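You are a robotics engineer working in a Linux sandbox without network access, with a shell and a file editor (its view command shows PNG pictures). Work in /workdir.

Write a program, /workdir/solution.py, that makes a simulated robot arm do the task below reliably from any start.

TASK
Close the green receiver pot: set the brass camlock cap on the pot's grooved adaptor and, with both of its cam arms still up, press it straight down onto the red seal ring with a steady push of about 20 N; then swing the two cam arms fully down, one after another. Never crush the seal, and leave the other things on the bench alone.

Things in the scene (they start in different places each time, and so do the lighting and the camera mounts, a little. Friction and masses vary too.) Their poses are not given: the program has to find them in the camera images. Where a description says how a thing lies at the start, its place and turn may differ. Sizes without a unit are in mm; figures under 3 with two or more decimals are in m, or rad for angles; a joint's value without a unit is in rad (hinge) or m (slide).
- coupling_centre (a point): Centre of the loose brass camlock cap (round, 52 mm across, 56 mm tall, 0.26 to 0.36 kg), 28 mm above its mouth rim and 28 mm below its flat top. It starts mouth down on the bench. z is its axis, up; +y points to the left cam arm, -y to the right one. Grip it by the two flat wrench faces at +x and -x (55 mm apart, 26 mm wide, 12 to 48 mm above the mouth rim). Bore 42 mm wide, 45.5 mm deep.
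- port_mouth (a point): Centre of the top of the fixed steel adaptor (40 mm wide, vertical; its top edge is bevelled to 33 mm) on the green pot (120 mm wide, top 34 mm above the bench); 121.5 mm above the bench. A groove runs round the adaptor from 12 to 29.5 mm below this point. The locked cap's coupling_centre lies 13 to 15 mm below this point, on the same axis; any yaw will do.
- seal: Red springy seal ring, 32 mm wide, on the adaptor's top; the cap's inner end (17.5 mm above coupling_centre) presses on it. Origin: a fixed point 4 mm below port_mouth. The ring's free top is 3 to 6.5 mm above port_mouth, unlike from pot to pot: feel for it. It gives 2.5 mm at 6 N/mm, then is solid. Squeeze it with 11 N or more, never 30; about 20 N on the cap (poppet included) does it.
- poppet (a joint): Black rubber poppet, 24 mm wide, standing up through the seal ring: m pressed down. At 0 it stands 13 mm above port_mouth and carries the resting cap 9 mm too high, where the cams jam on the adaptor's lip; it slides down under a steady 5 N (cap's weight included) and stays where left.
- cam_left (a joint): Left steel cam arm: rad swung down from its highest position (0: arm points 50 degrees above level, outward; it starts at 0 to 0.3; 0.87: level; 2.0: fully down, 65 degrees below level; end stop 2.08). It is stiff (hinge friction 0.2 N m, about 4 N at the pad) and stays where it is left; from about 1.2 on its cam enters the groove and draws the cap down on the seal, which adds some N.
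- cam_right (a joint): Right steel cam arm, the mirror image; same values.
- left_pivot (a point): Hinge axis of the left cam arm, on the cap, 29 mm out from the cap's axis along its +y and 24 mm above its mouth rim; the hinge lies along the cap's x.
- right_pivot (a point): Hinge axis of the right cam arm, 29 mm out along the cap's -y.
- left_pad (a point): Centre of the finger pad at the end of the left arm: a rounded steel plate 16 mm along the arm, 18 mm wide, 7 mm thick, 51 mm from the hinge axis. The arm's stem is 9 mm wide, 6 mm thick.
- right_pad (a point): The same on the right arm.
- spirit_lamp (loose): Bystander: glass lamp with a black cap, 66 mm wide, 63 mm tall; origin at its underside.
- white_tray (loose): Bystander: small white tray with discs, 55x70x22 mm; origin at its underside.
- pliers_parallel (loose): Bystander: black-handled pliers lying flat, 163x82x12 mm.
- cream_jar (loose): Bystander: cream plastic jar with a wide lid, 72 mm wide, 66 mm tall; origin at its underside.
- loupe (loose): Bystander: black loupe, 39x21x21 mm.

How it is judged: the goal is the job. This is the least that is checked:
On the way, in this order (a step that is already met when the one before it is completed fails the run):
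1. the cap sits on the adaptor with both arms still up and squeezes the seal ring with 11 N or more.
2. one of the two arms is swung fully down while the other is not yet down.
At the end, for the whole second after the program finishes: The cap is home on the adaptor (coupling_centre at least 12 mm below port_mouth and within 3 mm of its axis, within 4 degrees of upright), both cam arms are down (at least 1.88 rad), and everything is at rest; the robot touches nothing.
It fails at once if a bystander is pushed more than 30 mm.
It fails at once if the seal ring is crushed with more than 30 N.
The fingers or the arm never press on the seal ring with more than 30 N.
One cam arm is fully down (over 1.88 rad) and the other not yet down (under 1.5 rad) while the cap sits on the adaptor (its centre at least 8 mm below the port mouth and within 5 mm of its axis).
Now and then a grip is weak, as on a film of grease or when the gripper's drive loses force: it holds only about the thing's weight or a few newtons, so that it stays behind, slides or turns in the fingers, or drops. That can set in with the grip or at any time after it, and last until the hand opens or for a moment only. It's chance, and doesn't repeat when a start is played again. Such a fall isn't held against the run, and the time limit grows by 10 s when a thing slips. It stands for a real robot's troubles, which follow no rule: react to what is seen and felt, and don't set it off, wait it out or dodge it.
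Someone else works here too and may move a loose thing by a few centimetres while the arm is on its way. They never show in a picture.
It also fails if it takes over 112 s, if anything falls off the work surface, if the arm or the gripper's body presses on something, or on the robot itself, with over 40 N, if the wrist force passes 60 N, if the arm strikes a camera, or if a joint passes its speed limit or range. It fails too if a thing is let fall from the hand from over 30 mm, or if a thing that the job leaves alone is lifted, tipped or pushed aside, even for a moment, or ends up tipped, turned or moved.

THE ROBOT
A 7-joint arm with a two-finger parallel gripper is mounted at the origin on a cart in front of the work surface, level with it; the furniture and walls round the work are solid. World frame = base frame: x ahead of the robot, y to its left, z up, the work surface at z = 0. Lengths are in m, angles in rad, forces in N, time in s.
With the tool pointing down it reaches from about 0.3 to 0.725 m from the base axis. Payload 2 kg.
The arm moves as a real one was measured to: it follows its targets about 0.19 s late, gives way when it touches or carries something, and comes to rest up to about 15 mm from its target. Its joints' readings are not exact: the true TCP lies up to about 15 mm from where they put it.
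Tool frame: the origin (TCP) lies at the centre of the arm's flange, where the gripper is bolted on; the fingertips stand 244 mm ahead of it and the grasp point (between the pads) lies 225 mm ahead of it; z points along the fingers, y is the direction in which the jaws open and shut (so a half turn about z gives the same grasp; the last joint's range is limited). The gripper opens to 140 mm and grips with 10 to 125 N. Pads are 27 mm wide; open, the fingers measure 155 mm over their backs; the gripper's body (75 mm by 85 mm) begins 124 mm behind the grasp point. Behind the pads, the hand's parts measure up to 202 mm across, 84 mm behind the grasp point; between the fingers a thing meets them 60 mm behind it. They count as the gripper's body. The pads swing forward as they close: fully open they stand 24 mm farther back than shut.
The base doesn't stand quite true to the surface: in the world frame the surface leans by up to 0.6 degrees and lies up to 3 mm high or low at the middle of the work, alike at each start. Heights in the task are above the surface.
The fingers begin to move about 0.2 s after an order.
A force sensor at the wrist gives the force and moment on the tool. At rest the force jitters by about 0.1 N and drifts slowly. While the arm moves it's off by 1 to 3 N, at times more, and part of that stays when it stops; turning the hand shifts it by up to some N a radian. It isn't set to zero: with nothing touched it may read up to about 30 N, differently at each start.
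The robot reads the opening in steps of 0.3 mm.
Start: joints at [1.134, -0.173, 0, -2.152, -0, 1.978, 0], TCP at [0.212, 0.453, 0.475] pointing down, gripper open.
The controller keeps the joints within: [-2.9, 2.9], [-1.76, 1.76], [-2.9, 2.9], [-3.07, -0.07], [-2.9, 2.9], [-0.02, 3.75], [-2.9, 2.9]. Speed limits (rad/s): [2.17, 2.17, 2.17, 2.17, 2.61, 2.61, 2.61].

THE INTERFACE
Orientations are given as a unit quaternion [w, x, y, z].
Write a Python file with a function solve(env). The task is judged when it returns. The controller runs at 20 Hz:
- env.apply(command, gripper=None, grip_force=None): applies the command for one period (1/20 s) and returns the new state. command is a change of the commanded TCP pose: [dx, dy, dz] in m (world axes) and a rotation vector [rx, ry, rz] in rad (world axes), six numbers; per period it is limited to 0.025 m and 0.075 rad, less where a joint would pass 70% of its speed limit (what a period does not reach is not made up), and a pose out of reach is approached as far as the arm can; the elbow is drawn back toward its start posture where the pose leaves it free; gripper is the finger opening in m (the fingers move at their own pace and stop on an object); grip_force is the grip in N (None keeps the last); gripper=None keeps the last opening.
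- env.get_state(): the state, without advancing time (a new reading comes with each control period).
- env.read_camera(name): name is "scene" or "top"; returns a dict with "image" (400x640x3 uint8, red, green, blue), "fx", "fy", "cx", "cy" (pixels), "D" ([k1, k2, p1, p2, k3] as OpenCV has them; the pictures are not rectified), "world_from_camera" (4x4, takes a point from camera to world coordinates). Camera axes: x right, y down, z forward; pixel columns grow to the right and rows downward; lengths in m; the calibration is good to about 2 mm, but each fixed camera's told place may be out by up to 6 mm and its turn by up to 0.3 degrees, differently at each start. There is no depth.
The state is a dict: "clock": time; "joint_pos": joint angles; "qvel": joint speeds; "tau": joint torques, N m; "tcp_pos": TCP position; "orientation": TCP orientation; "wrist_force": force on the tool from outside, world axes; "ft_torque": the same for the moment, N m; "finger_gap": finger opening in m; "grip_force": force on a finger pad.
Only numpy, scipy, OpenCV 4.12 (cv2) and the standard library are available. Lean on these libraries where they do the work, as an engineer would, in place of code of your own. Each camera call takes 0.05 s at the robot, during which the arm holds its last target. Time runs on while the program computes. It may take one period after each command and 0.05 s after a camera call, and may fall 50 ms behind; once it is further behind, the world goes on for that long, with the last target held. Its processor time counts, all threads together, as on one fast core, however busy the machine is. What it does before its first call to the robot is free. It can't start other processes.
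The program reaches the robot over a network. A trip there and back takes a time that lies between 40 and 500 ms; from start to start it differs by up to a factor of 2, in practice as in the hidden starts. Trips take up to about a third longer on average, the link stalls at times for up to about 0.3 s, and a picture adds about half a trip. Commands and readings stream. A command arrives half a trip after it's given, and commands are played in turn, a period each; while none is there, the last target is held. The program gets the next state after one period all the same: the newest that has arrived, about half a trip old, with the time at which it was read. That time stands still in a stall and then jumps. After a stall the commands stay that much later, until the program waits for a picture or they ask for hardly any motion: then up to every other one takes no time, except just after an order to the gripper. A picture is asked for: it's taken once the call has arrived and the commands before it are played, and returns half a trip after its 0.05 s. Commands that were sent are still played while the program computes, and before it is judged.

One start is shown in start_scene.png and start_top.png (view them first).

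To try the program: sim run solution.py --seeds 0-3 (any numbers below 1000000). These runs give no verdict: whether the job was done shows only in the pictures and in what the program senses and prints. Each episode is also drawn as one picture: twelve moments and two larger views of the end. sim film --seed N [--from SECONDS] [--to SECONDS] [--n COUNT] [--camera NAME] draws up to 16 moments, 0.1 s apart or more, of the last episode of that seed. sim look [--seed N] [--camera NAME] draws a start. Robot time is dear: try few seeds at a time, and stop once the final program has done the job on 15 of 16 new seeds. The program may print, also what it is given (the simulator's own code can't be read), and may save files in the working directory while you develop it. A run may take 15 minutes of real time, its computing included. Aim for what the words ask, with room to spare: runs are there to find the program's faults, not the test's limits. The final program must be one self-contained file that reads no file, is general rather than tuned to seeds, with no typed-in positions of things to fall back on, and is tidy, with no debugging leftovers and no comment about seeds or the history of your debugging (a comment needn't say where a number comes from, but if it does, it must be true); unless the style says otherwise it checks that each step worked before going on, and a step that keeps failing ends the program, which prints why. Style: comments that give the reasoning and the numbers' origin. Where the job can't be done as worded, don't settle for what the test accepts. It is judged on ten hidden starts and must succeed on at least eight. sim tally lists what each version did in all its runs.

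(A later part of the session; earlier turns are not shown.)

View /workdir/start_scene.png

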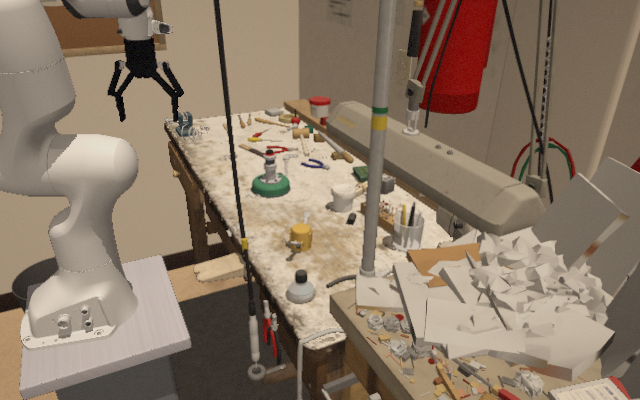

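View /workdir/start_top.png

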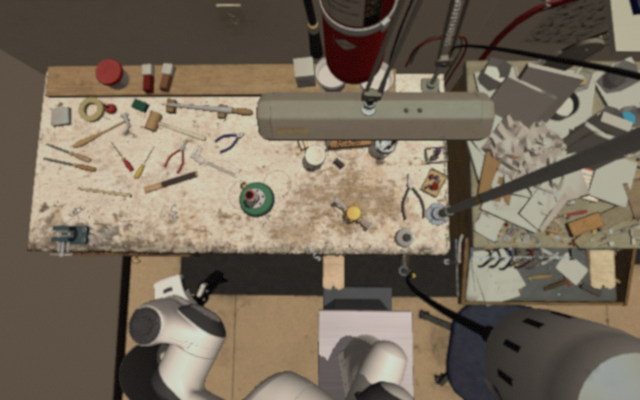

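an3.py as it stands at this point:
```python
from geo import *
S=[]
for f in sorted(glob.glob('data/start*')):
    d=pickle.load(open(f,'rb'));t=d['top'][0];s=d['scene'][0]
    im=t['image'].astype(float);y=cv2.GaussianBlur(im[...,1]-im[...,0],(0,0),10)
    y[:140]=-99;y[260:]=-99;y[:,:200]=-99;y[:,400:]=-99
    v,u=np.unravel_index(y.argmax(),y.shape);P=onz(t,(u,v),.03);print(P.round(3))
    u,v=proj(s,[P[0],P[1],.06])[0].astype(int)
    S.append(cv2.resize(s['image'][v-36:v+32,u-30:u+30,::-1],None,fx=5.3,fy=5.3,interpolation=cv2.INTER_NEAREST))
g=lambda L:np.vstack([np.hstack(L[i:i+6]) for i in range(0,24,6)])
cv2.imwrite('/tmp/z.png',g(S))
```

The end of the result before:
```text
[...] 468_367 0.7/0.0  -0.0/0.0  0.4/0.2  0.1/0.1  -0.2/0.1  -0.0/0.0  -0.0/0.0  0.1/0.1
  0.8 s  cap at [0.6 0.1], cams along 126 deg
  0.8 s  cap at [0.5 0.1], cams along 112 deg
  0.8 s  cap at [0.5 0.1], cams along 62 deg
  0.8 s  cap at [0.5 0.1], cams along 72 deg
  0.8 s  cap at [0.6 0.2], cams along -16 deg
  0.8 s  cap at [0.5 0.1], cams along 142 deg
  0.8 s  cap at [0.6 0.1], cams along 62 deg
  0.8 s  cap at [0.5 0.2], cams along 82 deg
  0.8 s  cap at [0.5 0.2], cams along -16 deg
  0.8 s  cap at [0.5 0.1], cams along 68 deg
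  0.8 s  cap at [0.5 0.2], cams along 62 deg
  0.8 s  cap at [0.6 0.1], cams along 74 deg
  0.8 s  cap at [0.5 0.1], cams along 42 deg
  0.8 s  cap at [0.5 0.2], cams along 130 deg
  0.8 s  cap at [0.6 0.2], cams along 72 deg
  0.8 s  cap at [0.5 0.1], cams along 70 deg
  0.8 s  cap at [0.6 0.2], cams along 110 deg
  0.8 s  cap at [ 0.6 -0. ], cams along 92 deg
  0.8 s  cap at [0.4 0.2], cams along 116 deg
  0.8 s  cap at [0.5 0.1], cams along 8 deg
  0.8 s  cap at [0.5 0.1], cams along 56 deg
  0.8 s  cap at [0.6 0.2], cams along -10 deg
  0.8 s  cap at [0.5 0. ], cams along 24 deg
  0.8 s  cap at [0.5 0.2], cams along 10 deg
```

```bash
cd /workdir; for s in 32 33 34 35 36 37 38 39; do sim look --seed $s --camera scene; done | awk '{print $2}' > /tmp/l; python3 -c "
import cv2,numpy as np
t=[cv2.putText(cv2.resize(cv2.imread(f.strip())[130:290,190:390],None,fx=2,fy=2),str(32+i),(5,25),0,1,(255,0,0),2) for i,f in enumerate(open('/tmp/l'))]
cv2.imwrite('/tmp/z.png',np.vstack([np.hstack(t[:4]),np.hstack(t[4:])]))"; cat part_b.py; awk 'length>100' solution.py
```

View /tmp/z.png

```text
# --------------------------------------------------------------------------------- estimator

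class Estimate:
    """An extended Kalman filter over everything that is unknown. Nothing in it moves by itself."""

    CAMERA = [0.003] * 3 + [0.0026] * 3  # half the stated limits of 6 mm and 0.3 degrees
    SPREAD = {
        "scene": CAMERA, "top": CAMERA,  # shift and turn of each camera
        "joints": [0.007] * 7,           # reading offsets; these put the flange about 8 mm out
        "bench": [0.002, 0.005, 0.004],  # height at the pot, and slope along x and y
        "pot": [0.05] * 2,               # x, y
        "cap": [0.05] * 2,               # x, y while it stands on the bench
        "hold": [0.02] * 3,              # its centre from the tip, in tool axes, while held
    }

    def __init__(self):
        sizes = [len(spread) for spread in self.SPREAD.values()]
        self.part = {name: slice(end - size, end)
                     for name, size, end in zip(self.SPREAD, sizes, np.cumsum(sizes))}
        self.reset()

    def reset(self):
        spread = np.concatenate(list(self.SPREAD.values()))
        self.x, self.P = np.zeros(spread.size), np.diag(spread ** 2)
        self["bench"][2] = 0.007  # the base's lean is the same at every start; found by touching

    def __getitem__(self, name):
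        return self.x[self.part[name]]

    def restart(self, name, value):
        """Forget what was known of one part and start it from a rough value."""
        part = self.part[name]
        self.x[part] = value
        self.P[part, :] = self.P[:, part] = 0
        self.loosen(name, self.SPREAD[name])

    def loosen(self, name, spread):
        self.P[self.part[name], self.part[name]] += np.diag(np.square(spread))

    def update(self, predict, seen, noise, gate=4.5):
        """Take in that predict() should give `seen`; refuse if it is over `gate` sigmas off."""
        before = self.x

        def predict_at(x):
            self.x = x
            return np.atleast_1d(predict())

        H = np.atleast_2d(approx_fprime(before, predict_at, 1e-6))
        surprise = seen - predict_at(before)
        S = H @ self.P @ H.T + np.diag(np.broadcast_to(noise, surprise.shape) ** 2)
        if surprise @ np.linalg.solve(S, surprise) > gate ** 2:
            return False
        gain = self.P @ H.T @ np.linalg.inv(S)
        self.x = before + gain @ surprise
        self.P = self.P - gain @ S @ gain.T
        return True

    def sighting(self, picture, point, match, noise, gate=4.5):
        """Take in that point() was matched in a picture, with this noise in pixels."""
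        return match is not None and self.update(
            lambda: picture.project(self.apparent(picture, point()))[0],
            match.pixel, np.hypot(noise, match.doubt), gate)

    def apparent(self, picture, point):
        """Where a point seems to be if the camera's told pose is believed."""
        error = self[picture.name]
        return point + error[:3] + np.cross(error[3:], point - picture.eye)

    def above_bench(self, xy, height):
        level, slope = self["bench"][0], self["bench"][1:]
        return np.r_[xy - height * slope, level + slope @ (xy - self["pot"]) + height]

    def pot(self, height):
        return self.above_bench(self["pot"], height)

    def cap(self, height=CAP_HEIGHT / 2):
        return self.above_bench(self["cap"], height)

    def hand(self, joints):
        return hand_pose(joints + self["joints"])

    def held(self, joints, height=CAP_HEIGHT / 2):
        """The point on the held cap's axis at this height above its rim."""
        tip, axes = self.hand(joints)
        return tip + axes @ self["hold"] + UP * (height - CAP_HEIGHT / 2)


# ------------------------------------------------------------------------------------ motion

class Arm:
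    """Moves the tip in the estimate's coordinates.

    Measured on this arm: it is a spring of about 0.9 N/mm, friction leaves it up to 6 mm short
    of its target, and an order shows in the readings about 0.45 s later. So long moves run open
    loop, and anything exact is finished by slow feedback.
    """

    GAIN = 1.1        # 1/s; still stable if a stall of the link doubles the delay
    GIVE = 0.0015     # m/s per N, for yielding to sideways forces: about the same loop gain
    RUN_IN = 0.018    # see descend()
    COLLISION = 16.0  # N; well over the cap's weight plus the sensor's error in motion

    def __init__(self, env, estimate):
        self.env, self.estimate = env, estimate
        self.states = [env.get_state()]
        self.fresh = True
        self.target, axes = hand_pose(self.joints)
        self.turn = Rotation.from_matrix(axes)
        self.yaw = np.arctan2(axes[1, 0], axes[0, 0])
        self.zero = self.wrench()
        self.trim = np.zeros(3)  # how far to the side the target has to be while going down
        self.crest = self.trough = self.target[2]  # the tip's extremes since it last rose

    @property
    def joints(self):
        return np.asarray(self.states[-1]["joint_pos"])

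    @property
    def gap(self):
        return self.states[-1]["finger_gap"]

    @property
    def grip_force(self):
        return self.states[-1]["grip_force"]

    @property
    def clock(self):
        return self.states[-1]["clock"]

    @property
    def tip(self):
        return self.estimate.hand(self.joints)[0]

    @property
    def force(self):
        return (self.wrench() - self.zero)[:3]

    def wrench(self, samples=3):
        return np.mean([np.r_[s["wrist_force"], s["ft_torque"]] for s in self.states[-samples:]], 0)

    def tare(self):
        self.zero = self.wrench(6)

    def travel(self, seconds):
        """How far the tip has moved in the last seconds."""
        then = next((s for s in reversed(self.states) if s["clock"] <= self.clock - seconds),
                    self.states[0])
        return self.tip - self.estimate.hand(then["joint_pos"])[0]

    def read(self, state):
        self.fresh = state["clock"] > self.clock  # false while the link stalls
        if self.fresh:
            self.states.append(state)
            z = hand_pose(self.joints)[0][2]
            if z > self.trough + 0.004:
                self.crest = self.trough = z
            self.crest, self.trough = max(self.crest, z), min(self.trough, z)

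    def step(self, shift=0.0, spin=(0.0, 0.0, 0.0), **gripper):
        """One period: shift the tip's target and turn the hand about the tip."""
        turn = Rotation.from_rotvec(spin) * self.turn
        flange_shift = shift - TIP * (turn.apply(UP) - self.turn.apply(UP))
        self.target, self.turn = self.target + shift, turn
        self.read(self.env.apply(np.r_[flange_shift, spin], **gripper))

    def wait(self, seconds):
        for _ in range(round(seconds / DT)):
            self.step()

    def rest(self):
        """Wait until the orders on their way have been carried out."""
        self.wait(0.45)
        for _ in range(20):
            if self.fresh and np.linalg.norm(self.travel(0.14)) < 0.0008:
                break
            self.step()

    def fingers(self, gap, force=None):
        """Order a gap and wait until the fingers have reached it or stopped on something."""
        self.step(gripper=gap, grip_force=force)
        start = self.clock
        for _ in range(50):
            self.step()
            stopped = np.ptp([s["finger_gap"] for s in self.states[-4:]]) < 0.0004
            if abs(self.gap - gap) < 0.002 or (stopped and self.clock > start + 0.9):
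                break

    def move(self, goal, yaw=None, speed=0.2, watch=None):
        """Glide to a goal at a mean speed. watch() is called every period and may raise."""
        shift = goal + hand_pose(self.joints)[0] - self.tip + self.trim - self.target
        spin = np.zeros(3)
        if yaw is not None:  # about the hand's own axis, which keeps the tilt that steering found
            spin, self.yaw = (self.yaw - yaw) * self.turn.apply(UP), yaw
        seconds = max(np.linalg.norm(shift) / speed, np.linalg.norm(spin) / 0.85, 0.4)
        progress = (1 - np.cos(np.linspace(0, np.pi, int(seconds / DT) + 2))) / 2
        limit = np.linalg.norm(self.force) + self.COLLISION  # a move may start from a push
        for share in np.diff(progress):
            self.step(share * shift, share * spin)
            if np.linalg.norm(self.force) > limit:
                for _ in range(4):  # take the target back to where the tip is
                    self.step(np.clip(hand_pose(self.joints)[0] - self.target, -0.014, 0.014))
                raise Failure("the hand ran into something")
            if watch:
                watch()

    def steer(self, velocity, upright=False):
        """One period of feedback, which may also bring the hand upright. Pauses in a stall."""
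        error = pointing_down(self.yaw) * Rotation.from_matrix(self.estimate.hand(self.joints)[1].T)
        self.step(self.fresh * DT * np.clip(velocity, -0.04, 0.04),
                  self.fresh * upright * DT * self.GAIN / 2 * np.clip(error.as_rotvec(), -0.05, 0.05))

    def descend(self, error, speed):
        """One period of going down in free air while closing a level position error.

        After rising, friction in the wrist holds the tip some 7 mm to one side, and the first
        RUN_IN of the way down swings it back. Feedback waits for that; else it would correct the
        same error a second time and overshoot.
        """
        run_in = self.crest - self.trough > self.RUN_IN
        if run_in:
            self.trim = (self.target - hand_pose(self.joints)[0]) * [1, 1, 0]
        self.steer(run_in * self.GAIN * np.r_[error[:2], 0] - speed * UP, run_in)

    def giving_way(self):
        """The velocity that relieves sideways force, beyond the 0.7 N that may be sensor error."""
        side = np.r_[self.force[:2], 0]
        return self.GIVE * side * max(0, 1 - 0.7 / max(np.linalg.norm(side), 1e-6))

    def lower(self, goal, speed, contact=4.0):
        """Go down onto a goal, steering over it. Returns whether something stopped the tip."""
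        for _ in range(round(12 / DT)):
            error = goal - self.tip
            if self.force[2] > contact:
                self.rest()
                if self.force[2] > contact:  # at rest the sensor can be trusted
                    return True
            elif error[2] > -0.002:
                return False
            else:  # slow down in time: about half a second of travel is always still to come
                self.descend(error, np.clip(-1.1 * error[2], 0.008, speed))
        raise Failure("the hand does not come down")

    def look(self, name):
        picture = Picture(name, self.env.read_camera(name))
        self.read(self.env.get_state())
        return picture


# --------------------------------------------------------------------------------------- job

def cam_path():
    """The way of the fingertips' inner edge as (out, up) from a hinge, at 1 mm steps.

    Above level the flat tips ride on the arm's end, 19 mm from their inner edge, and follow its
    arc: sliding against friction would jam so steep an arm. Below level the edge itself bears
    on the stem, 38 mm from the hinge, which keeps the tips above the tallest bystander (66 mm).
    The way starts above the arm and runs on past the end stop, which is found by feel.
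    """
    lever = 0.038
    high = np.linspace(CAM_LEVEL, 0, 30)
    low = np.linspace(0, CAM_LEVEL - CAM_STOP, 30)[1:]
    arc = np.r_[CAM_LENGTH * np.exp(1j * high) - (CAM_LENGTH - lever), lever * np.exp(1j * low)]
    arc += 1j * CAM_HALF * np.exp(1j * np.r_[high, low])
    way = np.r_[arc[0] + 0.014j, arc, arc[-1] - 0.09j * np.exp(1j * low[-1])]
    length = np.r_[0, np.cumsum(np.abs(np.diff(way)))]
    way = np.interp(np.arange(0, length[-1], 0.001), length, way)
    return np.c_[way.real, way.imag]


class Job:
    OPEN = 0.077      # 11 mm to spare beside each wrench face, and narrow among the bystanders
    GRIP = 80.0       # N
    GRIP_HEIGHT = 0.008  # the tip above the cap's rim: the pads cover the whole wrench faces
    CLEAR = PORT + POPPET + 0.03  # travelling height; the poppet is the tallest thing in the way
    # On the pot the cam arms lie along the bench. Pointing across it, they would take the hand
    # under the lamp hood that overhangs the back.
    POT_YAW = np.pi / 2
    PRESS = 20.0      # N; with the cap's 3 N that is at most 23 N on the seal

    def __init__(self, env):
        self.est = Estimate()
        self.arm = Arm(env, self.est)
        self.cap_yaw = 0.0
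        self.gripping = False
        self.clutter = None  # black things in the scene picture that are not the fingers

    def say(self, text):
        print(f"{self.arm.clock:5.1f} s  {text}")

    # Seeing

    def find(self, picture, colour, point, shape, reach, **options):
        """Match a shape near where point() should appear."""
        return picture.match(colour, self.est.apparent(picture, point()), shape, reach, **options)

    def match_cap(self, scene, point, yaw, reach, between_fingers=False):
        turn = Rotation.from_euler("z", yaw)
        holes = []
        if between_fingers:  # so little outline is left that what covers it must be drawn too
            tip, axes = self.est.hand(self.arm.joints)
            parts = [tip - point() + solid @ axes.T for solid in finger_shape(self.arm.gap)]
            parts += [turn.apply(solid) for solid in CAM_SHAPES]
            holes = [part for part in parts if part.mean(axis=0)[:2] @ (scene.eye - tip)[:2] > 0]
        return self.find(scene, scene.brass, point, [turn.apply(solid) for solid in CAP_SHAPE],
                         reach, holes=holes, ignore=self.clutter)

    def see_fingers(self, scene, noise=(0.3, 0.45)):
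        joints = self.arm.joints

        def tip():
            return self.est.hand(joints)[0]

        shape = [solid @ self.est.hand(joints)[1].T for solid in finger_shape(self.arm.gap)]
        match = self.find(scene, scene.dark, tip, shape, 14, weakest=0.2, ignore=self.clutter)
        return self.est.sighting(scene, tip, match, noise)

    def find_pot(self, scene, top):
        est = self.est
        est.restart("pot", top.strongest_disc(top.green, 0.06, 0.03)[:2])
        for picture, colour, height, shape, reach, noise, options in (
                (top, top.green, 0, POT_SHAPE, 10, 0.3, {}),
                (top, top.red, SEAL_TOP, SEAL_SHAPE, 4, 0.25, {"holes": POPPET_SHAPE}),
                (scene, scene.green, 0, POT_SHAPE, 14, (0.25, 0.5), {})):
            def point():
                return est.pot(height)
            match = self.find(picture, colour, point, shape, reach, **options)
            if not est.sighting(picture, point, match, noise):
                raise Failure(f"the pot is not clearly seen by the {picture.name} camera")

    def find_cap(self, scene, top):
        est = self.est

        def cap_top():
            return est.cap(CAP_HEIGHT)

        est.restart("cap", top.strongest_disc(top.brass, 0.026, CAP_HEIGHT)[:2])
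        match = self.find(top, top.brass, cap_top, CAP_TOP_SHAPE, 8)
        if not est.sighting(top, cap_top, match, 0.3):
            raise Retry("the cap is not seen from above")

        # Steel is bluer than the bench. Where the bench is burnt out to white it is only darker;
        # so are shadows, but those seldom lie on both sides of the cap, hence the minimum.
        yaws = np.radians(np.arange(-24, 156, 2))  # a half turn that the last joint can reach
        bluer, darker = top.cam_evidence(est.apparent(top, est.cap()), yaws)
        bluer_aslant, _ = scene.cam_evidence(est.apparent(scene, est.cap()), yaws)
        score = bluer.sum(axis=0) + darker.min(axis=0) + 0.5 * bluer_aslant.sum(axis=0)
        self.cap_yaw = yaws[np.argmax(score)]
        match = self.match_cap(scene, est.cap, self.cap_yaw, 10)
        if not est.sighting(scene, est.cap, match, 0.25):
            raise Retry("the cap is not seen standing on the bench")
        self.say(f"cap at {est['cap'].round(3)}, cams along {np.degrees(self.cap_yaw):.0f} deg")

    def check_cap_stayed(self, scene, between_fingers=False):
        """Follow a small shift of the standing cap. After a larger one its yaw is in doubt."""
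        est = self.est
        match = self.match_cap(scene, est.cap, self.cap_yaw, 10, between_fingers)
        if match is not None:
            expected = est.apparent(scene, est.cap())
            shift = np.linalg.norm(scene.at_height(match.pixel, expected[2])[0] - expected)
            if shift < 0.008:
                if not between_fingers:  # half hidden, it is seen too poorly to follow
                    est.loosen("cap", [shift / 2] * 2)
                    est.sighting(scene, est.cap, match, 0.25)
                return
        raise Retry("the cap has been moved")

    def see_held_cap(self):
        """Look at the cap in the hand. Returns whether it has slid since the last look."""
        self.arm.rest()
        scene, joints = self.arm.look("scene"), self.arm.joints

        def centre():
            return self.est.held(joints)

        self.check_gap()
        self.see_fingers(scene)
        match = self.match_cap(scene, centre, self.arm.yaw, 18, between_fingers=True)
        if match is None or self.est.sighting(scene, centre, match, 0.5, gate=3.5):
            return False  # if it is not seen, the gap still shows that it is there
        before = self.est["hold"][2]
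        self.est.loosen("hold", (0.003, 0, 0.02))  # the pads leave it free in their own plane
        self.est.sighting(scene, centre, match, 0.5)
        slid = self.est["hold"][2] - before
        if abs(slid) > 0.003:
            self.say(f"the cap has slid {slid * 1000:.0f} mm in the fingers")
        return abs(slid) > 0.003

    def cap_is_on_adaptor(self, scene):
        def centre():  # halfway between resting on the poppet and pressed home
            return self.est.pot(RESTING - 0.005 - CAP_HEIGHT / 2)

        return self.match_cap(scene, centre, self.POT_YAW, 4) is not None

    def check_gap(self):
        if self.arm.gap < FLATS - 0.008:  # less than even the round body's 52 mm
            raise Retry("the cap has slipped out of the hand")

    # Steps

    def step_aside(self):
        """Clear both cameras' view of the cap: swing half a radian to its left."""
        arm = self.arm
        if arm.tip[2] < self.CLEAR - 0.02:
            arm.move(np.r_[arm.tip[:2], self.CLEAR])
        bearing = np.arctan2(*self.est["cap"][::-1]) + 0.5
        arm.move(0.45 * heading(bearing) + UP * (self.CLEAR + 0.02), speed=0.25)
        arm.wait(0.2)

    def pick_up(self):
        arm, est = self.arm, self.est
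        arm.step(gripper=0.0, grip_force=self.GRIP)
        arm.move(est.cap(self.CLEAR), self.cap_yaw, speed=0.25)
        arm.move(est.cap(CAP_HEIGHT + 0.032), speed=0.12)  # the cam arms reach 17 mm above the top
        arm.rest()
        scene = arm.look("scene")
        self.check_cap_stayed(scene)
        # Against the cluttered bench only the fingers' long sides are trusted. That is enough
        # to land on the top, where their end shows against plain brass.
        if not self.see_fingers(scene, noise=(0.3, 2.5)):
            raise Retry("the fingers are not seen")

        arm.tare()
        touched = arm.lower(est.cap(CAP_HEIGHT - 0.03), 0.016)
        joints = arm.joints
        if not touched or not est.update(
                lambda: (est.hand(joints)[0] - est.cap(CAP_HEIGHT))[2], 0, 0.0004):
            raise Retry("the cap's top is not felt where it should be")
        if not self.see_fingers(arm.look("scene")):
            raise Retry("the fingers are not seen on the cap")
        arm.move(est.cap(CAP_HEIGHT + 0.03), speed=0.08)
        arm.rest()
        scene = arm.look("scene")
        self.see_fingers(scene)
        self.check_cap_stayed(scene)  # the touch can drag it a few millimetres

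        arm.fingers(self.OPEN)
        if arm.lower(est.cap(self.GRIP_HEIGHT), 0.03):
            raise Retry("the fingers met something beside the cap")
        arm.rest()
        scene = arm.look("scene")
        self.see_fingers(scene)
        self.check_cap_stayed(scene, between_fingers=True)

        arm.fingers(0.0)
        self.gripping = True
        if not -0.0035 < arm.gap - FLATS < 0.001:  # the pads give about 2 mm under the grip
            raise Retry(f"the fingers closed to {arm.gap * 1000:.0f} mm, not on the wrench faces")
        # Closing centres the cap between the pads but leaves its place along them and its height.
        joints = arm.joints
        tip, axes = est.hand(joints)
        est.restart("hold", axes.T @ (est.cap() - tip))
        est.update(lambda: est["hold"][1], 0, 0.0004)
        est.update(lambda: (axes.T @ (est.held(joints) - est.cap()))[::2], 0, (0.0008, 0.0003))

        arm.move(est.cap(self.GRIP_HEIGHT + 0.035), speed=0.05, watch=self.check_gap)
        if self.see_held_cap() or arm.grip_force < self.GRIP / 2:
            raise Retry("the grip does not hold")
        self.say("cap in hand")

    def put_down(self):
        """Stand the cap on the bench below, if it is still in the hand, and open the hand."""
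        arm = self.arm
        if self.gripping and arm.gap > FLATS - 0.008:
            arm.tare()
            arm.lower(np.r_[arm.tip[:2], self.est.cap(self.GRIP_HEIGHT)[2]], 0.02)
            arm.fingers(self.OPEN)
        self.gripping = False

    def tip_for_rim(self, place):
        """The tip's position that puts the held cap's mouth at a place."""
        return place + self.arm.tip - self.est.held(self.arm.joints, 0)

    def depth(self):
        """How far the held cap's mouth is below the adaptor's top."""
        return (self.est.pot(PORT) - self.est.held(self.arm.joints, 0))[2]

    def let_down(self, aim):
        """Lower the cap over the adaptor with a limited force. Returns whether it went on.

        In free air the cap is steered to the aim. Once it touches, the bevel knows better, and
        the hand gives way to it. It is on when its inner end has reached the poppet.
        """
        arm, limit = self.arm, 10.0
        on_poppet = BORE_DEPTH - POPPET
        guided = False
        for _ in range(round(14 / DT)):
            depth, push = self.depth(), arm.force[2]
            guided = guided or depth > 0.004 or np.linalg.norm(arm.force) > 3
            stuck = push > 0.6 * limit and np.linalg.norm(arm.travel(1.2)) < 0.0006
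            if depth > on_poppet or stuck:
                break
            if guided:
                arm.steer(arm.giving_way() - UP * 0.013 * np.clip(1.5 * (1 - push / limit), -1, 1))
            else:
                error = aim - self.est.held(arm.joints, 0)
                off = depth > -POPPET and np.linalg.norm(error[:2]) > 0.002
                arm.descend(error, 0.004 if off else 0.011)
        return self.depth() > on_poppet - 0.008

    def rim_contact(self):
        """The level direction from the cap's axis to where its rim bears, from the moment."""
        arm = self.arm
        arm.rest()
        force, moment = np.split(arm.wrench(6) - arm.zero, 2)
        tip, axes = self.est.hand(arm.joints)
        lever = self.est.held(arm.joints, 0) - (tip - SENSOR * axes[:, 2])
        offset = np.cross(UP, moment - np.cross(lever, force))
        return offset / np.linalg.norm(offset)

    def set_on_adaptor(self):
        arm, est = self.arm, self.est
        hover = self.CLEAR + self.GRIP_HEIGHT - 0.005
        arm.move(est.cap(hover + 0.005), speed=0.13, watch=self.check_gap)
        arm.move(est.pot(hover + 0.035), self.POT_YAW, 0.16, self.check_gap)
        arm.move(est.pot(hover), speed=0.05, watch=self.check_gap)
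        self.see_held_cap()
        aim = est.pot(PORT)
        for _ in range(4):
            arm.tare()
            if self.let_down(aim):
                if not self.see_held_cap():
                    break
                continue
            self.check_gap()
            # The rim bears on the side where the adaptor is. The bevel catches 4.5 mm, so the
            # cap is off by more than that.
            aim = est.held(arm.joints, 0) + 0.0055 * self.rim_contact()
            self.say("the rim caught on the adaptor's top; shifting toward it")
            arm.move(np.r_[self.tip_for_rim(aim)[:2], arm.tip[2] + 0.045], speed=0.06)
            self.see_held_cap()
        else:
            raise Failure("the cap does not go onto the adaptor")
        joints = arm.joints  # the bore's 1 mm of play now ties the pot to the hand
        est.update(lambda: (est.held(joints, 0.02) - est.pot(PORT - 0.015))[:2], 0, 0.0007, np.inf)
        arm.fingers(FLATS + 0.014)
        arm.move(est.pot(RESTING + 0.026), speed=0.08)
        self.say("cap on the adaptor")

    def press_home(self):
        """Press on the cap's top, which needs no grip. Returns the height of the pressed top."""
        arm, est = self.arm, self.est
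        arm.rest()
        arm.fingers(0.0)
        arm.tare()
        steady = 0
        for _ in range(round(14 / DT)):
            push = arm.force[2]
            if arm.tip[2] < est.pot(RESTING - 0.02)[2]:
                raise Failure("the cap's top is not felt on the adaptor")
            steady = steady + arm.fresh if abs(push - self.PRESS) < 1.5 else 0
            if steady * DT >= 1.0:
                break
            # 1.1 mm/s per N closes in on the force without overshoot, despite the delay.
            speed = min(0.0011 * (self.PRESS - push), 0.014)
            if arm.tip[2] > est.pot(RESTING + 0.003)[2] and push < 3:
                arm.descend(est.pot(RESTING) - arm.tip, speed)
            else:
                arm.steer(arm.giving_way() - UP * speed)
        else:
            raise Failure("the push on the cap does not settle")
        top = arm.tip[2]
        sunk = est.pot(RESTING)[2] - top
        if sunk < 0.004:  # 9 mm or more is due; the height is known to about 2 mm
            raise Failure("the cap does not go down onto the seal")
        self.say(f"pressed with {push:.1f} N; the cap is {sunk * 1000:.1f} mm below its rest")
        return top

    def swing_cam(self, out, top):
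        """Swing down the cam arm on the side `out`. Returns the angle it was felt to reach."""
        arm, limit = self.arm, 18.0
        hinge = np.r_[self.est.pot(PORT)[:2], top - CAP_HEIGHT + PIVOT_UP] + PIVOT_OUT * out
        plane = np.array([out, UP])
        path = hinge + PAD_HALF * out + cam_path() @ plane
        arm.move(np.r_[arm.tip[:2], path[0, 2] + 0.005], speed=0.12)
        arm.move(path[0], speed=0.12)
        arm.rest()
        arm.tare()
        ahead = 0.0  # the target's place on the path, in mm
        for _ in range(round(14 / DT)):
            push = np.linalg.norm(arm.force)
            edge = plane @ (arm.tip - PAD_HALF * out - hinge)
            angle = CAM_LEVEL - np.arctan2(edge[1], edge[0]) + CAM_HALF / np.linalg.norm(edge)
            # Swinging takes 4 to 9 N. At the stop the tip stands while the force grows.
            standing = np.linalg.norm(arm.travel(0.4)) < 0.001
            if standing and push > (10 if angle > 2.0 else 0.9 * limit) or ahead >= len(path) - 2:
                break
            # The target runs ahead along the path, slower as the force grows. Feedback only
            # pulls the tip back onto the path, not along it.
            nearest = path[np.argmin(np.linalg.norm(path - arm.tip, axis=1))]
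            speed = 0.024 * np.clip(1.6 * (1 - push / limit), 0, 1)
            along = (path[int(ahead) + 1] - path[int(ahead)]) * 1000
            ahead += arm.fresh * speed * DT * 1000
            arm.steer(speed * along + arm.GAIN * (nearest - arm.tip))
        self.say(f"cam arm swung to {angle:.2f} rad, held by {push:.1f} N")
        # Take the push off before rising, so that friction does not drag the arm back up.
        arm.move(arm.tip + 0.005 * out + 0.005 * UP, speed=0.06)
        return angle

    def run(self):
        arm = self.arm
        scene, top = first = arm.look("scene"), arm.look("top")
        self.clutter = scene.black_zone()
        for _ in range(5):
            self.est.reset()  # a wrong match must not outlive the attempt that it spoiled
            self.find_pot(*first)  # the pot is fixed, and the arm may hide it later
            try:
                self.find_cap(scene, top)
                self.pick_up()
                self.set_on_adaptor()
                break
            except Retry as reason:
                self.say(f"{reason}; looking again")
                self.put_down()
                self.step_aside()
                scene, top = arm.look("scene"), arm.look("top")
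                if self.cap_is_on_adaptor(scene):  # it slid out of the hand into place
                    arm.move(self.est.pot(self.CLEAR + 0.02), self.POT_YAW)
                    break
        else:
            raise Failure("the cap could not be brought to the pot")

        cap_top = self.press_home()
        axes = self.est.hand(arm.joints)[1]
        along = heading(np.arctan2(axes[1, 0], axes[0, 0]))
        for out in (-along, along):
            if not any(self.swing_cam(out, cap_top) > 1.92 for _ in range(2)):
                raise Failure("a cam arm does not go fully down")
        arm.move(np.r_[arm.tip[:2], self.CLEAR + 0.02], speed=0.12)
        arm.rest()
        self.say("pot closed")


def solve(env):
    job = Job(env)
    try:
        job.run()
    except Failure as reason:
        job.say(f"stopped: {reason}")
    for side in (-1, 1) for along, half in (((-0.006, 0.045), 0.0045), ((0.043, CAM_LENGTH), 0.009))]
        flat = cv2.undistortPoints(np.asarray(pixels, float).reshape(-1, 1, 2), self.K, self.D)[:, 0]
                  self.fresh * upright * DT * self.GAIN / 2 * np.clip(error.as_rotvec(), -0.05, 0.05))
```

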